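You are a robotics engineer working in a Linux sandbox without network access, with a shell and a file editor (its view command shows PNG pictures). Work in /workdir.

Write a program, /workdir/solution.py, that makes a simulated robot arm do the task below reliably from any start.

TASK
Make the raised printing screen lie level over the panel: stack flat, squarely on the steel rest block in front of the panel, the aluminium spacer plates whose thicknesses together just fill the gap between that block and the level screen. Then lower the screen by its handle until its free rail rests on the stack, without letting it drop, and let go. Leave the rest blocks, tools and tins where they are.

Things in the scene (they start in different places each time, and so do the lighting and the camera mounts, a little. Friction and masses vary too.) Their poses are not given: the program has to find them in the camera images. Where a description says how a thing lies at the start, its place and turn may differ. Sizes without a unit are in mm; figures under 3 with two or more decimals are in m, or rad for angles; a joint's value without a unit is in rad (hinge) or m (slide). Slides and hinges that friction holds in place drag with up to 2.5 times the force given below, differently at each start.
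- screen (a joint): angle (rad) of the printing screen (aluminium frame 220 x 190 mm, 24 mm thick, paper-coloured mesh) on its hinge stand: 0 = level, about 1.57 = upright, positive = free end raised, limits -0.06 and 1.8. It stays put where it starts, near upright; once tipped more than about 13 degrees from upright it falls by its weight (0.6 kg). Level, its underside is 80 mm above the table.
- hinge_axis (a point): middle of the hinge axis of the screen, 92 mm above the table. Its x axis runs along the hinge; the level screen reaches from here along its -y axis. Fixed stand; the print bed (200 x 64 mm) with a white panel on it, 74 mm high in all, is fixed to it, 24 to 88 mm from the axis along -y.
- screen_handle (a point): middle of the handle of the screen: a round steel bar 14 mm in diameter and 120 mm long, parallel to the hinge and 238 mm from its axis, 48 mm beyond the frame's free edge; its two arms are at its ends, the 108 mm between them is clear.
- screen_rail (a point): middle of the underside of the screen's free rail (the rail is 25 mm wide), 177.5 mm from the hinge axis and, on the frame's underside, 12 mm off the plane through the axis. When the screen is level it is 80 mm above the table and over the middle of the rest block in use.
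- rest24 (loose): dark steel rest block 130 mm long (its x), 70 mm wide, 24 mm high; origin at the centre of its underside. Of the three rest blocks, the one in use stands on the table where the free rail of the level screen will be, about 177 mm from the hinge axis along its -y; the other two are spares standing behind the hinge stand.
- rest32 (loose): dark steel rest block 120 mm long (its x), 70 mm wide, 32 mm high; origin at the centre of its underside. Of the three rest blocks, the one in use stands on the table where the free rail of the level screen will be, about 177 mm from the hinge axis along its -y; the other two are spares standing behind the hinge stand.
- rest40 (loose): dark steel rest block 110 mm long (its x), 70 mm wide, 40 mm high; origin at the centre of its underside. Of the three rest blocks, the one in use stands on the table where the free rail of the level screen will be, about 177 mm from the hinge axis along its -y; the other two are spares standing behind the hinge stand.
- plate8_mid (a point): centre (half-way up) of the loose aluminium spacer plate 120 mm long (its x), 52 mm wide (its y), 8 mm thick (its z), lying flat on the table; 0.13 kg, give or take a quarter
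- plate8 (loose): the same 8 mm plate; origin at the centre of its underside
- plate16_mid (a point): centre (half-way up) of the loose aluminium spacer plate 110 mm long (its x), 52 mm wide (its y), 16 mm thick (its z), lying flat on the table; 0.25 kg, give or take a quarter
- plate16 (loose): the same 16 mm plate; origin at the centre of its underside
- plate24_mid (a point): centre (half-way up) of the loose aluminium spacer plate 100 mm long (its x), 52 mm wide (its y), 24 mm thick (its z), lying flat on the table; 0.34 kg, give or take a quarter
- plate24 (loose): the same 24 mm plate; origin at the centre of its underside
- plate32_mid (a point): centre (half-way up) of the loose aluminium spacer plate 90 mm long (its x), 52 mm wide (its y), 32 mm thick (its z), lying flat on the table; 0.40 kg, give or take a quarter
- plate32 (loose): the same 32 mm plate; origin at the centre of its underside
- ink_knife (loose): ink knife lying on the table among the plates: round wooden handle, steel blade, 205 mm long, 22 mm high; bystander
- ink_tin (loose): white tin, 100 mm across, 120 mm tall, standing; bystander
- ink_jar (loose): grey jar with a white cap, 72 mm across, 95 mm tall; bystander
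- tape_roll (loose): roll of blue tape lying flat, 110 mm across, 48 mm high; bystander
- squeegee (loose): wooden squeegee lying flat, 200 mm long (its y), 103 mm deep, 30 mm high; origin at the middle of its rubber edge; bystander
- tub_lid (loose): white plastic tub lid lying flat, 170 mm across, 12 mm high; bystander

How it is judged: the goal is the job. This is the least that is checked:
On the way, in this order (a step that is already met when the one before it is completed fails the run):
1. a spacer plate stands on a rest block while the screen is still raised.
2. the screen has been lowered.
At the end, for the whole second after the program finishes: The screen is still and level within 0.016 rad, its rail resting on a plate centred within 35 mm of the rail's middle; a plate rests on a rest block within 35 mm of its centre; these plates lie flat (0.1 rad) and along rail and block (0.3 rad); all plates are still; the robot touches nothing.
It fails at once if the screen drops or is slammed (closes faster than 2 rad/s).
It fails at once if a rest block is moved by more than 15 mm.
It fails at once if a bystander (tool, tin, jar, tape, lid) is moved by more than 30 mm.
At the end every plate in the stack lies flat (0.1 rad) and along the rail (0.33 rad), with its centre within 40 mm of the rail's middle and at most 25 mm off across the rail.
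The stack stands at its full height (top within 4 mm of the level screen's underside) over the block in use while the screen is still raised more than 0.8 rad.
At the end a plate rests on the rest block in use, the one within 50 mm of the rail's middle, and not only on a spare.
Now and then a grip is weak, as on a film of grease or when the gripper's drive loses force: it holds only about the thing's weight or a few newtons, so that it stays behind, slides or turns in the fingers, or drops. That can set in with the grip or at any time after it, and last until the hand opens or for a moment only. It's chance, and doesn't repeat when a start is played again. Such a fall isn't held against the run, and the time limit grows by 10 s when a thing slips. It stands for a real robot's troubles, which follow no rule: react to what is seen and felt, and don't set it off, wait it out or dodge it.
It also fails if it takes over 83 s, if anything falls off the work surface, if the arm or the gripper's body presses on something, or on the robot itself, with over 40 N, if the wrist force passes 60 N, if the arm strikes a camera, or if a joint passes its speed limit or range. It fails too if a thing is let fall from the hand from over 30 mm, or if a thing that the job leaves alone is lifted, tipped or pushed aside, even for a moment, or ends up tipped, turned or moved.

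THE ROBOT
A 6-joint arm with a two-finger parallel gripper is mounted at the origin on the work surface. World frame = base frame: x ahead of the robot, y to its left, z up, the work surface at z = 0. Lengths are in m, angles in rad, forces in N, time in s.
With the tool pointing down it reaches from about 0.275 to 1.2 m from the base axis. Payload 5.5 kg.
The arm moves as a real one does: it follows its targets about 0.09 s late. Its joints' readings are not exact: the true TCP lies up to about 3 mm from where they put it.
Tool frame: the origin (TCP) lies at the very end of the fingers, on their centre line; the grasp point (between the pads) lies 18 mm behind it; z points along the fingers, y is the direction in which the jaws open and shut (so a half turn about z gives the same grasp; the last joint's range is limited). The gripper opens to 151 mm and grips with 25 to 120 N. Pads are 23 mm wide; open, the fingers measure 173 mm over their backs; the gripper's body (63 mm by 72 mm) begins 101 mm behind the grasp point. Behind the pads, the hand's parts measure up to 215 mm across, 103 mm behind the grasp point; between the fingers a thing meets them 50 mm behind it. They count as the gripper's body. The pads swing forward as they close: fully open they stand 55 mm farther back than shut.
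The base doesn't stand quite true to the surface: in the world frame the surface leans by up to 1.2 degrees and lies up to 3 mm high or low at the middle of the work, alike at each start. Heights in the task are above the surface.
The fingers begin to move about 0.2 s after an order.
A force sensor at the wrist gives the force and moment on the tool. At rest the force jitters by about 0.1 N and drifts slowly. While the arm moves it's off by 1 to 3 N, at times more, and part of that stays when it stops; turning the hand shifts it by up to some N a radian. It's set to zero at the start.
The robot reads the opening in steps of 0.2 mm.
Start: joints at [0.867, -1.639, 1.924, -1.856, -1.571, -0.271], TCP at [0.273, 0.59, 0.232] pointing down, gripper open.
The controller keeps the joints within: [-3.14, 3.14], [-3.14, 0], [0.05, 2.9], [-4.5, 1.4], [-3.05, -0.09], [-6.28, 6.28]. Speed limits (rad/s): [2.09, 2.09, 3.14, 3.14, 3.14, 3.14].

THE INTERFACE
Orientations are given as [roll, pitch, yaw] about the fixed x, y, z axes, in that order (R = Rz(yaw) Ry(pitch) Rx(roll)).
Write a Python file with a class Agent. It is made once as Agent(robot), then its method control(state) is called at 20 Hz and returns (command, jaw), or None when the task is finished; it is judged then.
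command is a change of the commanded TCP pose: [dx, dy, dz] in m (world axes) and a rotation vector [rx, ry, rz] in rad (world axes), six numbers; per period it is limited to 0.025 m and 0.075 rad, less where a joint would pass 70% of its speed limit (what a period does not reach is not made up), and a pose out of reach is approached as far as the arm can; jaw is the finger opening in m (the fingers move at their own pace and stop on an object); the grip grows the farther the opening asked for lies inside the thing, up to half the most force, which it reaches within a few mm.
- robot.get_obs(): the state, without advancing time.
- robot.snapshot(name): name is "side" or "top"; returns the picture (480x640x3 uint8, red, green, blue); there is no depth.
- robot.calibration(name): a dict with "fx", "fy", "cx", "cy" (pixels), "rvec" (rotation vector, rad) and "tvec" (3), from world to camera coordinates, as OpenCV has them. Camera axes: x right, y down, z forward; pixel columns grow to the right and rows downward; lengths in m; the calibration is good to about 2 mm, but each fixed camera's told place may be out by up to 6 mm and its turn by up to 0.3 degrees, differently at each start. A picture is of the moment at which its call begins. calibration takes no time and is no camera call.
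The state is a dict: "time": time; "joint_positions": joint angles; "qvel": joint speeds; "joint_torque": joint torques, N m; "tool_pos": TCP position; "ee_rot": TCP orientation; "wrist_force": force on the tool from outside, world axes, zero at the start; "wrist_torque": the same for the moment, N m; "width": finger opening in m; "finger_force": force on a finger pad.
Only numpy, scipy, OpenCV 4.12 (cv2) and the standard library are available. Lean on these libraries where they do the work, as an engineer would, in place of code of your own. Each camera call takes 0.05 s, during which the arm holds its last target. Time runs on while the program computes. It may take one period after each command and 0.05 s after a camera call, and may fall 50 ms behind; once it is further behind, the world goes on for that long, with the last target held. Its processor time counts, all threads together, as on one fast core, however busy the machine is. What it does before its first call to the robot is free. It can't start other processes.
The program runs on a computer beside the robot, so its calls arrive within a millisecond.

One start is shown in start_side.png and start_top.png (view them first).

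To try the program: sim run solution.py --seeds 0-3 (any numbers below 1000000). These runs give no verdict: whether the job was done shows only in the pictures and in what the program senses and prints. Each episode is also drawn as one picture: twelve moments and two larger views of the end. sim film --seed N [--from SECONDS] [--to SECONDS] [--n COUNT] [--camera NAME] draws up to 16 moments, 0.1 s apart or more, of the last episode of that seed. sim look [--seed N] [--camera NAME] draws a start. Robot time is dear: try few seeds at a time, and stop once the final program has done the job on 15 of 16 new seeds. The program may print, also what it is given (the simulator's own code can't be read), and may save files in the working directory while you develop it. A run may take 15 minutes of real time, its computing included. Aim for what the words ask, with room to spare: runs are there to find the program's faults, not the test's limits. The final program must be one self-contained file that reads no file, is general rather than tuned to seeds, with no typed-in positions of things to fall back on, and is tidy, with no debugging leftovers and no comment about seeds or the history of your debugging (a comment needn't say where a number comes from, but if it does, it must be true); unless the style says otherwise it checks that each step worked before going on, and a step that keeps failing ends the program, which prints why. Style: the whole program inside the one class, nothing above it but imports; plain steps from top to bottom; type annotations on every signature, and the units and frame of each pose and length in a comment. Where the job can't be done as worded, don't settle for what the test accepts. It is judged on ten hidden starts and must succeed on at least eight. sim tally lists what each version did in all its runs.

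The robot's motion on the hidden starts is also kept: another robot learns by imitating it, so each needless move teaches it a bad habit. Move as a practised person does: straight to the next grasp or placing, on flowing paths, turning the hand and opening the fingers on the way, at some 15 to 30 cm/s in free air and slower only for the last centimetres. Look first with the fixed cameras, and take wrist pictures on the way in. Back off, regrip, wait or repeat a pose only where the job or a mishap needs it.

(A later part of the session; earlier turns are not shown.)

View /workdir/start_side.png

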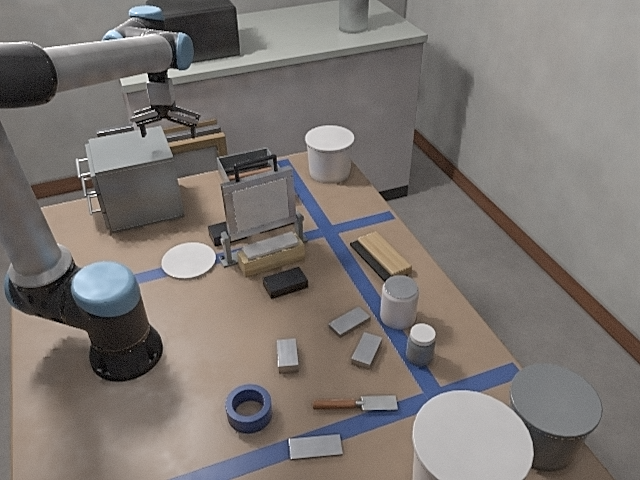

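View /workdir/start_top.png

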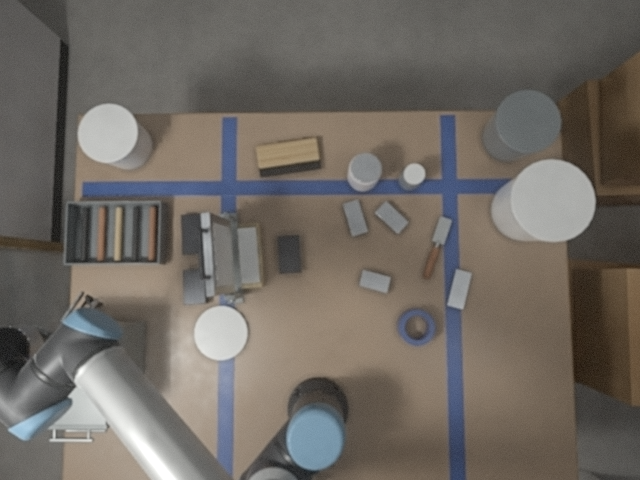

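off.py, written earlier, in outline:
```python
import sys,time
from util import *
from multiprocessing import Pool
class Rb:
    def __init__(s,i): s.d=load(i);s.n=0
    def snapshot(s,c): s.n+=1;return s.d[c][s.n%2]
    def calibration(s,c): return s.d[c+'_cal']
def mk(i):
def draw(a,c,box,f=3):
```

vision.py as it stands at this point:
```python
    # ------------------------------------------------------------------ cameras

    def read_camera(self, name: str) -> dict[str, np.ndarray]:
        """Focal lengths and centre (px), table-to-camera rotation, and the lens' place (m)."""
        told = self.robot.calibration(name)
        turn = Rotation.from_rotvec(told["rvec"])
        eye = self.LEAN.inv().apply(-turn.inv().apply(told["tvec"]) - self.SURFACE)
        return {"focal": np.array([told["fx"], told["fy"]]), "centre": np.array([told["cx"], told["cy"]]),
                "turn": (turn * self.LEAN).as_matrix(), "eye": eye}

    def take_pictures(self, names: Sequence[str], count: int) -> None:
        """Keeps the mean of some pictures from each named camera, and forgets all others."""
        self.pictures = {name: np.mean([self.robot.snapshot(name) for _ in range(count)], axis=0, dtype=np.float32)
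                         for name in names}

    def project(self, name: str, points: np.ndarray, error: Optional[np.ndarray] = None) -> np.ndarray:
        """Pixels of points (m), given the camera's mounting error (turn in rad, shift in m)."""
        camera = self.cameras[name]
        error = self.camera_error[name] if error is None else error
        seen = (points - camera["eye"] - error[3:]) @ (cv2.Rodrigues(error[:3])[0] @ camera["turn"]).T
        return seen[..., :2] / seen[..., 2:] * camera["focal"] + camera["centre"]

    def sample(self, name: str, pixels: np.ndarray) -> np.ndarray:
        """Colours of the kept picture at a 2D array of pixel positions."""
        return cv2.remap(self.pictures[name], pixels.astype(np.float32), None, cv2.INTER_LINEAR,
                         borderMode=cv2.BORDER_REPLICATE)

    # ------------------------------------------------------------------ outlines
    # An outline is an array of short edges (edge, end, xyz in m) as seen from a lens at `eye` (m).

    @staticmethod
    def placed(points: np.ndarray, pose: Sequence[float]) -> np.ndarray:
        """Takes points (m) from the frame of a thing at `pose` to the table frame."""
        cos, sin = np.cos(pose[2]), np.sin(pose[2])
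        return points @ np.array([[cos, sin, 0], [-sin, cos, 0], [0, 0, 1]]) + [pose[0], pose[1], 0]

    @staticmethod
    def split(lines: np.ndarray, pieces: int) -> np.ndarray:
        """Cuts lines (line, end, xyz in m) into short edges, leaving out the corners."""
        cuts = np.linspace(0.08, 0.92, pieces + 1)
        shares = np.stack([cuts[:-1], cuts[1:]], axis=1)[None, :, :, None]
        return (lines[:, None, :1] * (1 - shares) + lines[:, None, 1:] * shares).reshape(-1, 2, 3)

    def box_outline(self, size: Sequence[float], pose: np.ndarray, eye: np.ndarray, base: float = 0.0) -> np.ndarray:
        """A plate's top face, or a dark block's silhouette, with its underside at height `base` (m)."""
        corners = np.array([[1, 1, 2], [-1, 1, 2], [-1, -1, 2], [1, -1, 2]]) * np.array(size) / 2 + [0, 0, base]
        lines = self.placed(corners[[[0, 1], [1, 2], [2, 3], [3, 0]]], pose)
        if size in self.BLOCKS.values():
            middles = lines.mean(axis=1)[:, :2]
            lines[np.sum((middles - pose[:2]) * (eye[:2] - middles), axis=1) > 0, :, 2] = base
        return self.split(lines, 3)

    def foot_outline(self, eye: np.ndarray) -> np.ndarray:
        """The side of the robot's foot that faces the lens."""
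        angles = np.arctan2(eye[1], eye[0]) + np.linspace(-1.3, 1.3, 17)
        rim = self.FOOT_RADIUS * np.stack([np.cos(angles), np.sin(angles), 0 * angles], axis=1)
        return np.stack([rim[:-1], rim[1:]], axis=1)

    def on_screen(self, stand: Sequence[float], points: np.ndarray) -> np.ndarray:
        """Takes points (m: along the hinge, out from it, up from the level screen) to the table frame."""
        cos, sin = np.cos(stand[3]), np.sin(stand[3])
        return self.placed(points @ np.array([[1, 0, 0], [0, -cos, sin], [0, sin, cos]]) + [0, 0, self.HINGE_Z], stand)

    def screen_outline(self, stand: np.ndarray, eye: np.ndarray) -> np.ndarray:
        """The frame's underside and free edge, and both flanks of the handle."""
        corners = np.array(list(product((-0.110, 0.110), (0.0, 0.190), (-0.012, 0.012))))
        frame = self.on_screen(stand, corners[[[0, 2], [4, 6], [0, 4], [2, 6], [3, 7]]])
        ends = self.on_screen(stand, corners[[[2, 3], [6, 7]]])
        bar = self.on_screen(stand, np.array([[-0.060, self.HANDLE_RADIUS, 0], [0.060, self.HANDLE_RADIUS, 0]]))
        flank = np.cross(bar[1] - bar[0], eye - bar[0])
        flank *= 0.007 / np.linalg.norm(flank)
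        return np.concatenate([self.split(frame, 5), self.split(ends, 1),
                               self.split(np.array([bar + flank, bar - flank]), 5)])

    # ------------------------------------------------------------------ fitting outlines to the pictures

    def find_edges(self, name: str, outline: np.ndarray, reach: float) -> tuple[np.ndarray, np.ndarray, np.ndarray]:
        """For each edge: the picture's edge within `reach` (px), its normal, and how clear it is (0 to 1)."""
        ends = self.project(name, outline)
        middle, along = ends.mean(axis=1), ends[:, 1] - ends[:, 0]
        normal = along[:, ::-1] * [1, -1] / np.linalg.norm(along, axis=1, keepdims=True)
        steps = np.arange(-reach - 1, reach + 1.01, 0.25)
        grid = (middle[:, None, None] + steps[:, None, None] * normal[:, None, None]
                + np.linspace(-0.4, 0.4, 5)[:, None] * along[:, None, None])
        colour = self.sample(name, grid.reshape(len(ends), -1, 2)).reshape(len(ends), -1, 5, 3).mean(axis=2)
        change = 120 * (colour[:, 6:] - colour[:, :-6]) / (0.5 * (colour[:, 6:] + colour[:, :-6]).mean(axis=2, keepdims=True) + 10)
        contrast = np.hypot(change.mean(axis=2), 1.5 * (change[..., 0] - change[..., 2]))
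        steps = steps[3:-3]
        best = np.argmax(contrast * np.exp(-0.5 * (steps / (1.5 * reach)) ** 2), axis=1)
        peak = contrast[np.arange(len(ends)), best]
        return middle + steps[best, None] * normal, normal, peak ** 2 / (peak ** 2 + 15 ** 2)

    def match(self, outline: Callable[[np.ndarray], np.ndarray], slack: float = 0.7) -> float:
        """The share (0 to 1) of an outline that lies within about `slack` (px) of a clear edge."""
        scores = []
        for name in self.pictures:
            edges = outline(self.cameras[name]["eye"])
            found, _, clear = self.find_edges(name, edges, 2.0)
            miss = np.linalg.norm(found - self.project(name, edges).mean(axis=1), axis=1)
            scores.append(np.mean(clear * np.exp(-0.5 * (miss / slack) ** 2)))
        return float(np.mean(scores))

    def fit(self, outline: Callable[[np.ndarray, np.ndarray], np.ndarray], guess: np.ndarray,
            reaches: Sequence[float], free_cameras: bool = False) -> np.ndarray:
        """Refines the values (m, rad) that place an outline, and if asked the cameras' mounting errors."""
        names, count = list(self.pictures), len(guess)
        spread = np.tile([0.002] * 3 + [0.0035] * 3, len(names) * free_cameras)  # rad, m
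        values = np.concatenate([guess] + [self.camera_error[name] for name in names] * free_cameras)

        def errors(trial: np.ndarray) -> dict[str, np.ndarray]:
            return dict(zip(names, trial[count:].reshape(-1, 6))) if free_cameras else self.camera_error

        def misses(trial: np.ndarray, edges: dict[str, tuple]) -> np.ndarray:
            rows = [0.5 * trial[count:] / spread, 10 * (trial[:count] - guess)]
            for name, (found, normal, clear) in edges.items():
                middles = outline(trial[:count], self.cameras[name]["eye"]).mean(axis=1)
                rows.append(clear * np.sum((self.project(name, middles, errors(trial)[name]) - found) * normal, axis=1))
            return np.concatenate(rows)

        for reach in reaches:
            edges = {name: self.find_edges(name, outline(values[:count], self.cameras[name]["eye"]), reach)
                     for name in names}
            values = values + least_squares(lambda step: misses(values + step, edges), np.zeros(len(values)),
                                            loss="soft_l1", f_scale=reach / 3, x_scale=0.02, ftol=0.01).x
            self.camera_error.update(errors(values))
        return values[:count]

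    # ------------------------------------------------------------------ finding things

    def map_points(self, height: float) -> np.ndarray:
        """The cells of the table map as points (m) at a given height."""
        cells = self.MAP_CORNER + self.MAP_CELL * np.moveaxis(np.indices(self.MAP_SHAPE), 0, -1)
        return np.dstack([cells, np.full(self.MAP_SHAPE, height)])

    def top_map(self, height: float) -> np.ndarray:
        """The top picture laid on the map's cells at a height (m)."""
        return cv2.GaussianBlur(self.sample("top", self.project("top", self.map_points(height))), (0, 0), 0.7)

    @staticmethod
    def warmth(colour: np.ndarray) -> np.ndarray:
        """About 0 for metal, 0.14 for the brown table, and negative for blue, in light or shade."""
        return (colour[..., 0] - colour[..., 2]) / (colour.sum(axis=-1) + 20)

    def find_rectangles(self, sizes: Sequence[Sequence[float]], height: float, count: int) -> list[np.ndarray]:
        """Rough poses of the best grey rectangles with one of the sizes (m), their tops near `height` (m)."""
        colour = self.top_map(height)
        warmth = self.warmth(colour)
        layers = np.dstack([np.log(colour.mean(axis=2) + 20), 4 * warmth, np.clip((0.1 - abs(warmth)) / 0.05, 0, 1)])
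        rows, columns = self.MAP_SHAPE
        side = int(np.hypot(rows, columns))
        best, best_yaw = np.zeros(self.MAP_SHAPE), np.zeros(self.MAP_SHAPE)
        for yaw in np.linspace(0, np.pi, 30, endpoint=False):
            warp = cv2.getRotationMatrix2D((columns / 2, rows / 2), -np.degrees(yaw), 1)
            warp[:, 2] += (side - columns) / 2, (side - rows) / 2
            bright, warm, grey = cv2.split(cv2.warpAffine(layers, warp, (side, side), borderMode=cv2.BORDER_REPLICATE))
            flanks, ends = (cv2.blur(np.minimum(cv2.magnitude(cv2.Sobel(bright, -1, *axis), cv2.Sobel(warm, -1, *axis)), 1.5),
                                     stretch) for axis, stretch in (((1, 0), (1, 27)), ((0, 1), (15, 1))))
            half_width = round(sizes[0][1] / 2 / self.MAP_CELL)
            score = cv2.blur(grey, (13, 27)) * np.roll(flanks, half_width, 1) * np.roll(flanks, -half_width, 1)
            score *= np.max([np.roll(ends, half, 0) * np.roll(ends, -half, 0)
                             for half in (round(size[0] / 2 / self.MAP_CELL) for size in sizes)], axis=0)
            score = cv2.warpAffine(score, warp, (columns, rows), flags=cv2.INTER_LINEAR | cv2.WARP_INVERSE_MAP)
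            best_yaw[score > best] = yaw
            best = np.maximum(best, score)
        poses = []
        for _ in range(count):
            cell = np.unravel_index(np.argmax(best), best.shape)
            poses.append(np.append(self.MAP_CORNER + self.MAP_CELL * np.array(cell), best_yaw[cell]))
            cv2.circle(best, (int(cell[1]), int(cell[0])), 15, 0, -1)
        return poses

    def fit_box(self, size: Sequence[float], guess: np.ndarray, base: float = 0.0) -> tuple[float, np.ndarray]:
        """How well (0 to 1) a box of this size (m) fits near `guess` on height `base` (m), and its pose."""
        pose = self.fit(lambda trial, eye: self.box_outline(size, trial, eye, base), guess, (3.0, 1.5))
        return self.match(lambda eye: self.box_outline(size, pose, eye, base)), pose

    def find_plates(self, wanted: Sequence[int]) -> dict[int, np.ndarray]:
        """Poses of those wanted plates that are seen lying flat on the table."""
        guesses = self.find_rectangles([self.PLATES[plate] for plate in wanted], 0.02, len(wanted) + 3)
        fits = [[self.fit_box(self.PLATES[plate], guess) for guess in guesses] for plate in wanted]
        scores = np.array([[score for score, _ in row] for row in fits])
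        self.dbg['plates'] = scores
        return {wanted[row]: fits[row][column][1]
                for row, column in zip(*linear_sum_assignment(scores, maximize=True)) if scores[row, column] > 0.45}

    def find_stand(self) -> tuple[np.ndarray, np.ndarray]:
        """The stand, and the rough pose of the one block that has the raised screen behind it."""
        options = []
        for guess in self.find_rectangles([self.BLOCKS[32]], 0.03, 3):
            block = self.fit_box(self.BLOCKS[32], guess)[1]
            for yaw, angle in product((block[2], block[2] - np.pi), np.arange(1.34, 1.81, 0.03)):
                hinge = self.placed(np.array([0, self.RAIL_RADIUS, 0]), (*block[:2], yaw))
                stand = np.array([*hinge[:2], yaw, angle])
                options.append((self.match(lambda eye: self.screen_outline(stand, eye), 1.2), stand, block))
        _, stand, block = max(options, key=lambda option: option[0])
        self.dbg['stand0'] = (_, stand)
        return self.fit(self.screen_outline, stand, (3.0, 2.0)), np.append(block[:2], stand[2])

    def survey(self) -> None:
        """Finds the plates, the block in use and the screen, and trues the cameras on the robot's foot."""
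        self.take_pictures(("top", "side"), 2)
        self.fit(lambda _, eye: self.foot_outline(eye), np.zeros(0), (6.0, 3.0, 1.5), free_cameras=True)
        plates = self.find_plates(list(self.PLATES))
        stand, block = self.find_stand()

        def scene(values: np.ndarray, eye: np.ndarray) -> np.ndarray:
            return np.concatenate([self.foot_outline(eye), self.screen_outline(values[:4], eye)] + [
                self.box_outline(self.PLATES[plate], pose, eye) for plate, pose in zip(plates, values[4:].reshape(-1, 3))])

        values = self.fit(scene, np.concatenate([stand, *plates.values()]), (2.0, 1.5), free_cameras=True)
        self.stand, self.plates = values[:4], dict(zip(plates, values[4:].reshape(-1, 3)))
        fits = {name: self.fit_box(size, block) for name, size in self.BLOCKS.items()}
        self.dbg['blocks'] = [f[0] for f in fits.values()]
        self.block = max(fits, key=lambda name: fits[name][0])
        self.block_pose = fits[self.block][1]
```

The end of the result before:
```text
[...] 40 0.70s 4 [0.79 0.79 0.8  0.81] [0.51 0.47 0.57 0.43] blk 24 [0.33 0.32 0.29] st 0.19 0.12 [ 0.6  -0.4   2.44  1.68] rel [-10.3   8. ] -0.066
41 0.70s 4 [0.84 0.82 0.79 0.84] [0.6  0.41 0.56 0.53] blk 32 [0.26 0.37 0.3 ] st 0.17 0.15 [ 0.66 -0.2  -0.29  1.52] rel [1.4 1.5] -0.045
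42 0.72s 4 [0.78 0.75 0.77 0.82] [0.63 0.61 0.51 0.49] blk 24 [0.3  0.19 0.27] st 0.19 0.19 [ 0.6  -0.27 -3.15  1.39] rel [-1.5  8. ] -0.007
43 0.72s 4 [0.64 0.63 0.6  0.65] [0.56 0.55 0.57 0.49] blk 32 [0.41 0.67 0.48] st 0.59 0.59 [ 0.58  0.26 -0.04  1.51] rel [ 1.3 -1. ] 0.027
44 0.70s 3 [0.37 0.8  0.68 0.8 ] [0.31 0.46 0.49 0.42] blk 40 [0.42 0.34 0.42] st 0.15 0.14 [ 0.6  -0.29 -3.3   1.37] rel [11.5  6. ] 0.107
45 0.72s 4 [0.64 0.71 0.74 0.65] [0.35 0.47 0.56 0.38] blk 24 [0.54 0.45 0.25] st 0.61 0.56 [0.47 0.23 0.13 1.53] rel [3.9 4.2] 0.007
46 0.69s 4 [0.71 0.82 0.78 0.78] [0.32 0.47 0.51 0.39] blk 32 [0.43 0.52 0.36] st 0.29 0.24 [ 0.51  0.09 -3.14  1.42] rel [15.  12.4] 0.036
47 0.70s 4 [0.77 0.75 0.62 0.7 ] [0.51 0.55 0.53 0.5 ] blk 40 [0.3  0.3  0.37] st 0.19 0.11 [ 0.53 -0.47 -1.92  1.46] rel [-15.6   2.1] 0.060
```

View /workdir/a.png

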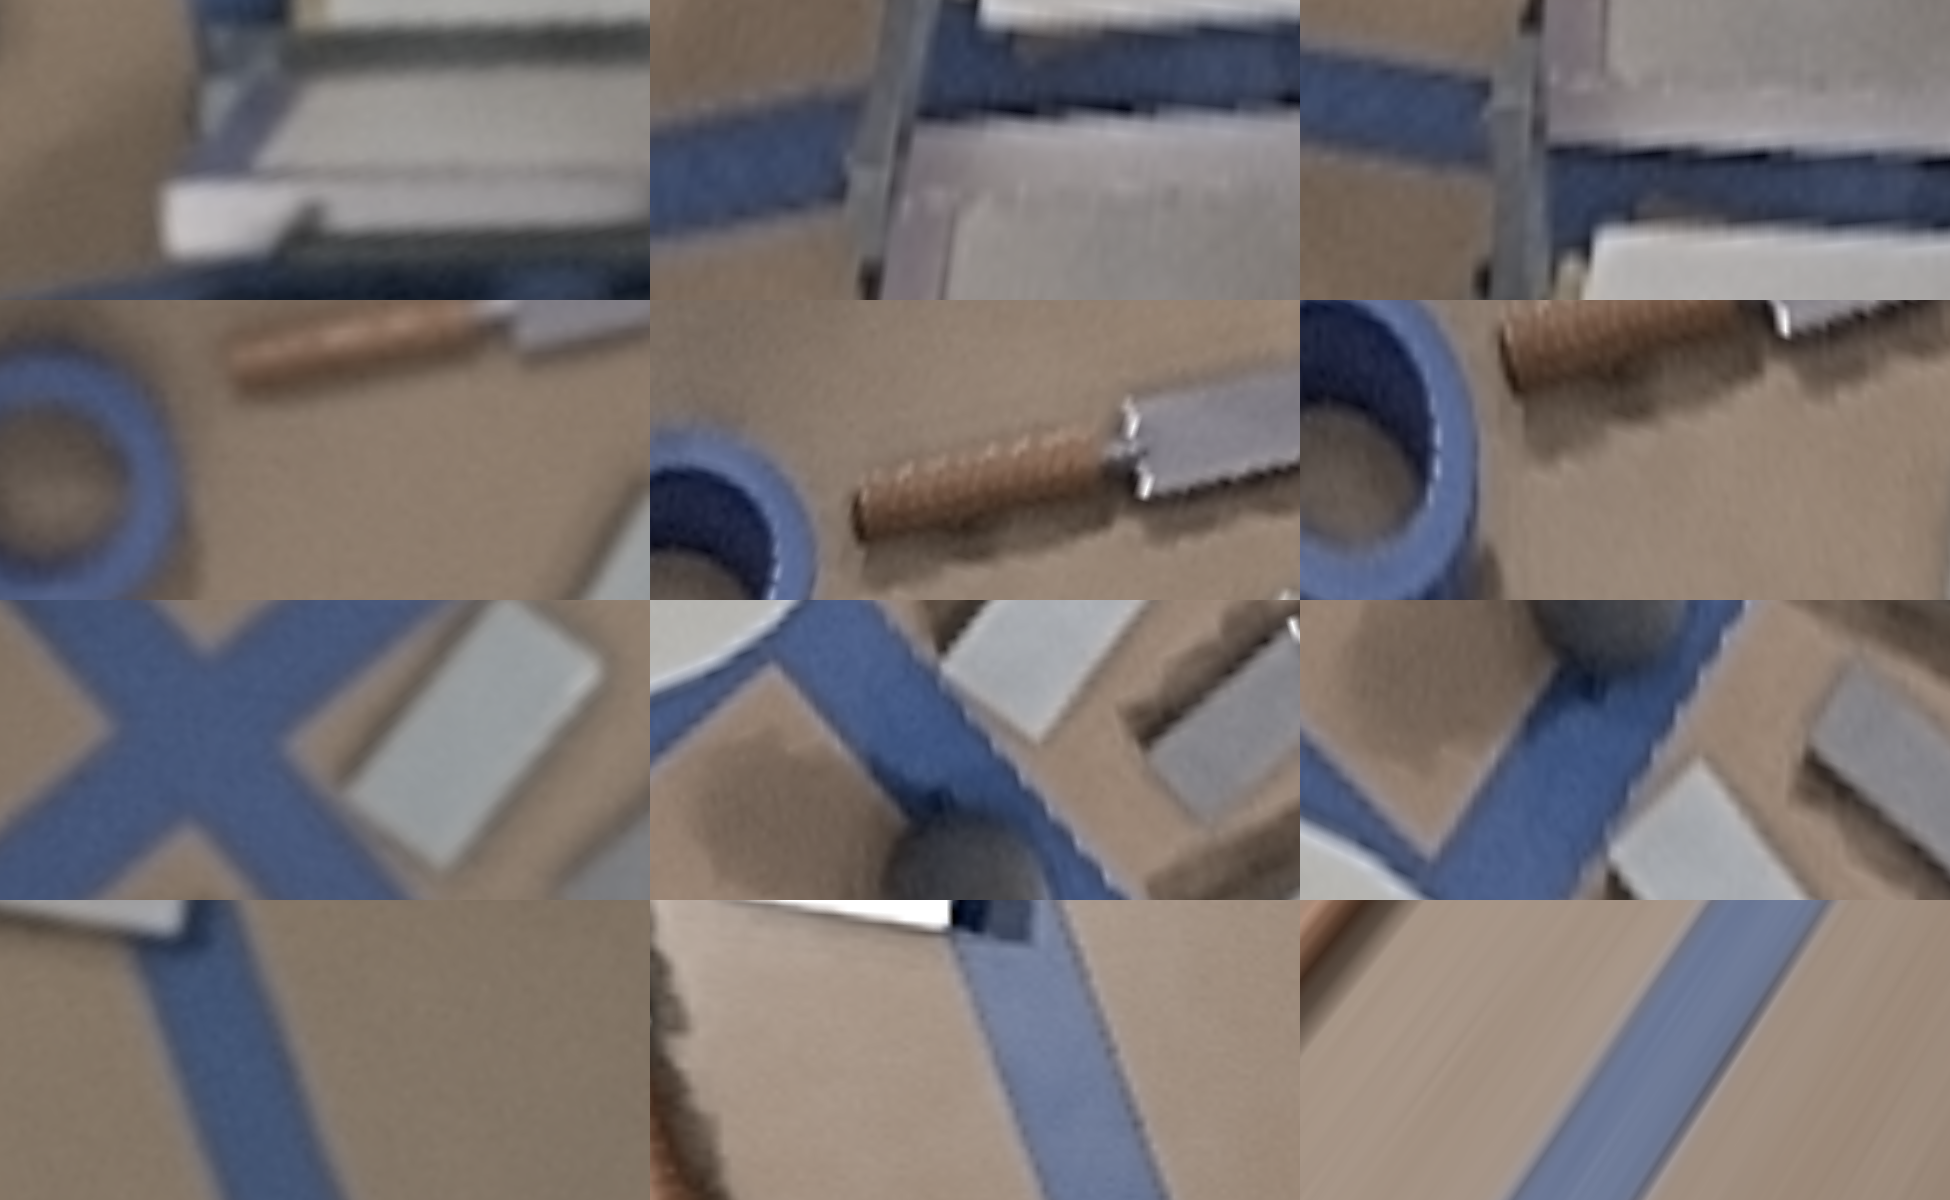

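```bash
cd /workdir; python3 - <<'E'
s=open('vision.py').read()
s=s.replace('''        change = 120 * (colour[:, 6:] - colour[:, :-6]) / (0.5 * (colour[:, 6:] + colour[:, :-6]).mean(axis=2, keepdims=True) + 10)
''','''        change = colour[:, 6:] - colour[:, :-6]
''')
s=s.replace('''        layers = np.dstack([np.log(colour.mean(axis=2) + 20), 4 * warmth, np.clip((0.1 - abs(warmth)) / 0.05, 0, 1)])
''','''        bright = np.log(colour.mean(axis=2) + 20)
        grey = np.clip((0.1 - abs(warmth)) / 0.05, 0, 1)
        if sizes[0] in self.BLOCKS.values():
            grey *= np.clip((np.median(bright) - bright) / 0.3, 0.05, 1)
        layers = np.dstack([bright, 4 * warmth, grey])
''')
s=s.replace("half_width = round(sizes[0][1] / 2 / self.MAP_CELL)","half_width = round((sizes[0][1] / 2 - 0.0005) / self.MAP_CELL - 0.1 * (sizes[0][1]>.06))")
s=s.replace("self.find_rectangles([self.BLOCKS[32]], 0.03, 3)","self.find_rectangles(list(self.BLOCKS.values()), 0.03, 3)")
open('vision.py','w').write(s)
E
OMP_NUM_THREADS=1 python3 off.py 0 48 | sort -n; python3 - <<'E'
from off import *
ims=[]
for i in (4,5,17,47):
    a=mk(i);r=[]
    for c,z in(('top',.074),('side',.074)):
        g=np.stack(np.meshgrid(np.arange(-.13,.13,.0004),np.arange(0,-.12,-.0004)),-1);g=np.dstack([g,np.full(g.shape[:2],z)])
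        r.append(a.sample(c,a.project(c,a.placed(g,a.stand))))
    g=np.stack(np.meshgrid(np.arange(-.13,.13,.0004),np.arange(.1,-.02,-.0004)),-1);g=np.dstack([g[...,0],np.full(g.shape[:2],-.088),g[...,1]])
    r.append(a.sample(c,a.project(c,a.placed(g,a.stand))))
    ims.append(np.hstack([x[:300] for x in r]))
cv2.imwrite('a.png',np.vstack(ims)[:,:,::-1].astype(np.uint8))
ims=[]
for i in range(24):
    a=mk(i)
    for c in('top','side'):
        u,v=a.project(c,np.append(a.block_pose[:2],.016)).astype(int);ims.append(draw(a,c,(u-32,v-26,64,52),5))
cv2.imwrite('b.png',np.vstack([np.hstack(ims[k:k+6]) for k in range(0,48,6)]))
E
```

View /workdir/a.png

View /workdir/b.png

```text
0 0.65s 4 [0.83 0.89 0.84 0.85] [0.43 0.54 0.42 0.43] blk 32 [0.32 0.63 0.29] st 0.47 0.63 [ 0.55  0.15 -0.18  1.47] rel [ 2.4 -0.3] -0.044
1 0.63s 4 [0.78 0.74 0.75 0.72] [0.59 0.51 0.59 0.61] blk 24 [0.6  0.48 0.42] st 0.47 0.44 [0.52 0.14 0.17 1.62] rel [2.5 6.9] 0.005
2 0.63s 3 [0.52 0.68 0.72 0.59] [0.35 0.54 0.47 0.51] blk 40 [0.28 0.27 0.52] st 0.53 0.53 [ 0.57  0.18 -0.01  1.57] rel [7.6 3.8] -0.028
3 0.67s 4 [0.79 0.73 0.86 0.8 ] [0.33 0.47 0.41 0.37] blk 24 [0.57 0.37 0.22] st 0.50 0.58 [0.52 0.17 0.03 1.68] rel [-3.8  1.5] -0.011
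4 0.66s 4 [0.81 0.87 0.88 0.88] [0.59 0.62 0.64 0.57] blk 24 [0.72 0.43 0.5 ] st 0.53 0.62 [ 0.58  0.2  -0.17  1.58] rel [1.9 0.1] -0.026
5 0.66s 4 [0.79 0.84 0.86 0.78] [0.57 0.61 0.58 0.54] blk 32 [0.35 0.64 0.37] st 0.66 0.63 [ 0.58  0.2  -0.1   1.64] rel [ 0.5 -0.5] 0.008
6 0.65s 4 [0.82 0.88 0.8  0.85] [0.4  0.6  0.56 0.53] blk 40 [0.26 0.35 0.61] st 0.53 0.51 [ 0.53  0.23 -0.05  1.59] rel [8.1 1.5] 0.016
7 0.68s 4 [0.89 0.89 0.84 0.9 ] [0.51 0.54 0.56 0.5 ] blk 40 [0.39 0.36 0.46] st 0.46 0.60 [ 0.55  0.22 -0.11  1.62] rel [-0.3 -0.1] 0.058
8 0.65s 4 [0.85 0.88 0.84 0.83] [0.47 0.6  0.48 0.55] blk 40 [0.56 0.56 0.72] st 0.51 0.64 [0.47 0.22 0.11 1.54] rel [5.1 0.3] -0.004
9 0.63s 4 [0.86 0.8  0.81 0.84] [0.45 0.46 0.62 0.48] blk 24 [0.66 0.45 0.34] st 0.63 0.60 [0.57 0.2  0.12 1.5 ] rel [ 2.9 -0.8] 0.018
10 0.63s 4 [0.87 0.92 0.87 0.88] [0.73 0.64 0.62 0.65] blk 40 [0.34 0.29 0.55] st 0.61 0.58 [ 0.58  0.19 -0.14  1.58] rel [ 1.2 -2.2] 0.008
11 0.63s 4 [0.86 0.86 0.82 0.85] [0.56 0.47 0.43 0.44] blk 24 [0.65 0.52 0.46] st 0.46 0.52 [0.61 0.15 0.04 1.58] rel [-12.8   4.9] -0.021
12 0.63s 4 [0.82 0.77 0.74 0.7 ] [0.53 0.54 0.56 0.49] blk 32 [0.46 0.71 0.47] st 0.58 0.47 [0.57 0.16 0.14 1.38] rel [-4.9 -0.3] 0.004
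13 0.63s 4 [0.8  0.89 0.85 0.88] [0.63 0.7  0.64 0.63] blk 32 [0.33 0.38 0.27] st 0.23 0.20 [ 0.58 -0.22  1.34  1.43] rel [17.8  9.4] 0.043
14 0.62s 4 [0.84 0.87 0.79 0.85] [0.52 0.56 0.55 0.34] blk 40 [0.41 0.37 0.59] st 0.55 0.43 [0.55 0.21 0.16 1.41] rel [10.3 -0.1] 0.013
15 0.63s 4 [0.75 0.76 0.8  0.71] [0.45 0.68 0.55 0.33] blk 24 [0.6  0.51 0.41] st 0.63 0.57 [ 0.55  0.23 -0.19  1.68] rel [-2.8  1.2] 0.022
16 0.64s 4 [0.71 0.79 0.77 0.81] [0.58 0.66 0.53 0.41] blk 24 [0.65 0.42 0.36] st 0.55 0.51 [ 0.55  0.21 -0.06  1.38] rel [ 6.5 -1.1] 0.032
17 0.62s 4 [0.86 0.83 0.89 0.9 ] [0.5  0.51 0.6  0.3 ] blk 32 [0.33 0.59 0.31] st 0.62 0.67 [ 0.57  0.19 -0.05  1.53] rel [-0.1 -0.7] 0.013
18 0.64s 4 [0.91 0.93 0.82 0.91] [0.61 0.58 0.67 0.38] blk 32 [0.36 0.67 0.38] st 0.57 0.55 [ 0.57  0.14 -0.17  1.64] rel [9.1 0.4] 0.028
19 0.62s 4 [0.89 0.85 0.87 0.83] [0.64 0.4  0.64 0.58] blk 24 [0.65 0.27 0.24] st 0.59 0.52 [ 0.55  0.21 -0.16  1.48] rel [-2.8  3.5] -0.009
20 0.62s 4 [0.82 0.85 0.82 0.8 ] [0.69 0.66 0.56 0.49] blk 40 [0.35 0.51 0.55] st 0.51 0.56 [0.58 0.14 0.13 1.52] rel [4.5 3.8] 0.002
21 0.67s 4 [0.82 0.76 0.77 0.76] [0.46 0.48 0.64 0.61] blk 32 [0.27 0.29 0.28] st 0.20 0.16 [ 0.7  -0.1   0.14  1.75] rel [ 8.7 -6.5] 0.062
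22 0.65s 4 [0.89 0.88 0.91 0.82] [0.45 0.54 0.47 0.4 ] blk 32 [0.32 0.46 0.24] st 0.58 0.55 [ 0.6   0.12 -0.02  1.49] rel [ 7.7 -4.6] 0.023
23 0.65s 4 [0.74 0.81 0.79 0.88] [0.72 0.47 0.45 0.41] blk 32 [0.44 0.63 0.46] st 0.51 0.56 [ 0.56  0.23 -0.16  1.56] rel [2.6 2.5] -0.017
24 0.61s 3 [0.45 0.85 0.89 0.88] [0.34 0.5  0.54 0.4 ] blk 24 [0.47 0.42 0.27] st 0.51 0.50 [0.55 0.15 0.01 1.68] rel [4.4 9.8] -0.052
25 0.64s 4 [0.75 0.83 0.74 0.77] [0.45 0.53 0.56 0.38] blk 32 [0.46 0.61 0.45] st 0.57 0.50 [0.56 0.19 0.09 1.53] rel [5.3 0.4] 0.001
26 0.64s 4 [0.8  0.78 0.83 0.73] [0.63 0.59 0.59 0.6 ] blk 24 [0.57 0.41 0.33] st 0.47 0.50 [0.57 0.21 0.09 1.55] rel [-2.1 -2.6] -0.009
27 0.61s 3 [0.52 0.8  0.81 0.76] [0.44 0.46 0.55 0.43] blk 40 [0.28 0.29 0.44] st 0.35 0.24 [ 0.49  0.14 -3.17  1.39] rel [-6.7 12.3] 0.011
28 0.64s 4 [0.69 0.68 0.75 0.7 ] [0.63 0.42 0.59 0.54] blk 40 [0.46 0.52 0.65] st 0.52 0.56 [ 0.58  0.17 -0.18  1.33] rel [-2.  -1.3] -0.007
29 0.65s 4 [0.75 0.83 0.74 0.71] [0.6  0.63 0.6  0.46] blk 32 [0.18 0.18 0.15] st 0.25 0.27 [ 0.61  0.06 -3.03  1.36] rel [-18.    2.7] -0.076
30 0.60s 4 [0.85 0.85 0.81 0.77] [0.63 0.5  0.47 0.41] blk 24 [0.66 0.45 0.32] st 0.57 0.45 [0.56 0.19 0.06 1.68] rel [-4.1  0.9] -0.010
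31 0.62s 4 [0.84 0.86 0.82 0.84] [0.71 0.53 0.64 0.61] blk 40 [0.33 0.33 0.42] st 0.50 0.47 [ 0.6   0.15 -0.    1.63] rel [-1.9 -2.1] -0.016
32 0.61s 4 [0.92 0.88 0.88 0.87] [0.38 0.55 0.37 0.56] blk 24 [0.21 0.15 0.15] st 0.21 0.15 [0.56 0.05 1.57 1.29] rel [ -2.9 -12.1] -0.037
33 0.63s 4 [0.85 0.88 0.85 0.85] [0.55 0.61 0.42 0.61] blk 40 [0.41 0.39 0.56] st 0.45 0.56 [ 0.47  0.29 -0.1   1.69] rel [ 1.7 -1. ] 0.033
34 0.66s 4 [0.72 0.65 0.8  0.77] [0.5  0.49 0.58 0.45] blk 24 [0.35 0.24 0.25] st 0.41 0.39 [0.62 0.12 0.15 1.45] rel [-19.5   1.6] -0.107
35 0.66s 4 [0.75 0.68 0.74 0.67] [0.47 0.61 0.45 0.42] blk 24 [0.59 0.48 0.45] st 0.53 0.49 [ 0.55  0.16 -0.09  1.36] rel [ 5.9 -0.6] 0.021
36 0.62s 4 [0.9  0.89 0.87 0.89] [0.63 0.55 0.63 0.59] blk 32 [0.19 0.33 0.24] st 0.22 0.17 [ 0.58 -0.09  0.88  1.48] rel [-9.3 -6.7] 0.020
37 0.62s 4 [0.86 0.86 0.91 0.9 ] [0.59 0.67 0.67 0.58] blk 32 [0.34 0.6  0.38] st 0.65 0.60 [0.5  0.28 0.08 1.67] rel [ 1.3 -0. ] 0.015
38 0.63s 4 [0.87 0.86 0.83 0.83] [0.54 0.54 0.43 0.6 ] blk 24 [0.58 0.44 0.31] st 0.51 0.56 [0.45 0.28 0.05 1.48] rel [ 5.7 -0.8] -0.003
39 0.62s 4 [0.86 0.81 0.85 0.8 ] [0.57 0.43 0.44 0.4 ] blk 24 [0.65 0.54 0.34] st 0.54 0.57 [0.54 0.22 0.11 1.57] rel [0.7 3.4] 0.040
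40 0.64s 4 [0.82 0.88 0.86 0.89] [0.55 0.46 0.49 0.37] blk 32 [0.32 0.6  0.26] st 0.50 0.63 [ 0.52  0.22 -0.18  1.71] rel [4.8 5.8] -0.010
41 0.62s 4 [0.9  0.86 0.8  0.86] [0.68 0.34 0.61 0.55] blk 40 [0.17 0.21 0.22] st 0.27 0.19 [ 0.62  0.3  -1.27  1.63] rel [ 0.2 -2.4] -0.081
42 0.62s 4 [0.85 0.82 0.85 0.84] [0.69 0.62 0.57 0.56] blk 24 [0.59 0.4  0.39] st 0.55 0.50 [0.57 0.21 0.09 1.5 ] rel [-4.3  3.7] 0.014
43 0.63s 4 [0.75 0.74 0.69 0.77] [0.66 0.6  0.63 0.6 ] blk 32 [0.41 0.67 0.44] st 0.57 0.60 [ 0.58  0.27 -0.04  1.51] rel [ 0.7 -2.3] 0.020
44 0.61s 3 [0.33 0.86 0.72 0.85] [0.32 0.44 0.43 0.45] blk 40 [0.37 0.33 0.52] st 0.70 0.61 [ 0.56  0.25 -0.01  1.56] rel [ 6.2 -0.4] -0.032
45 0.67s 4 [0.73 0.73 0.82 0.77] [0.44 0.53 0.57 0.41] blk 24 [0.55 0.51 0.32] st 0.56 0.58 [0.47 0.23 0.13 1.52] rel [2.2 2.9] -0.004
46 0.63s 4 [0.75 0.9  0.86 0.88] [0.34 0.44 0.5  0.44] blk 32 [0.4  0.52 0.44] st 0.29 0.27 [ 0.51  0.08 -3.13  1.46] rel [9.9 8.2] 0.020
47 0.65s 4 [0.85 0.86 0.75 0.82] [0.54 0.54 0.57 0.58] blk 32 [0.36 0.5  0.36] st 0.46 0.70 [ 0.57  0.23 -0.16  1.67] rel [ 8.4 -8.6] 0.011
```

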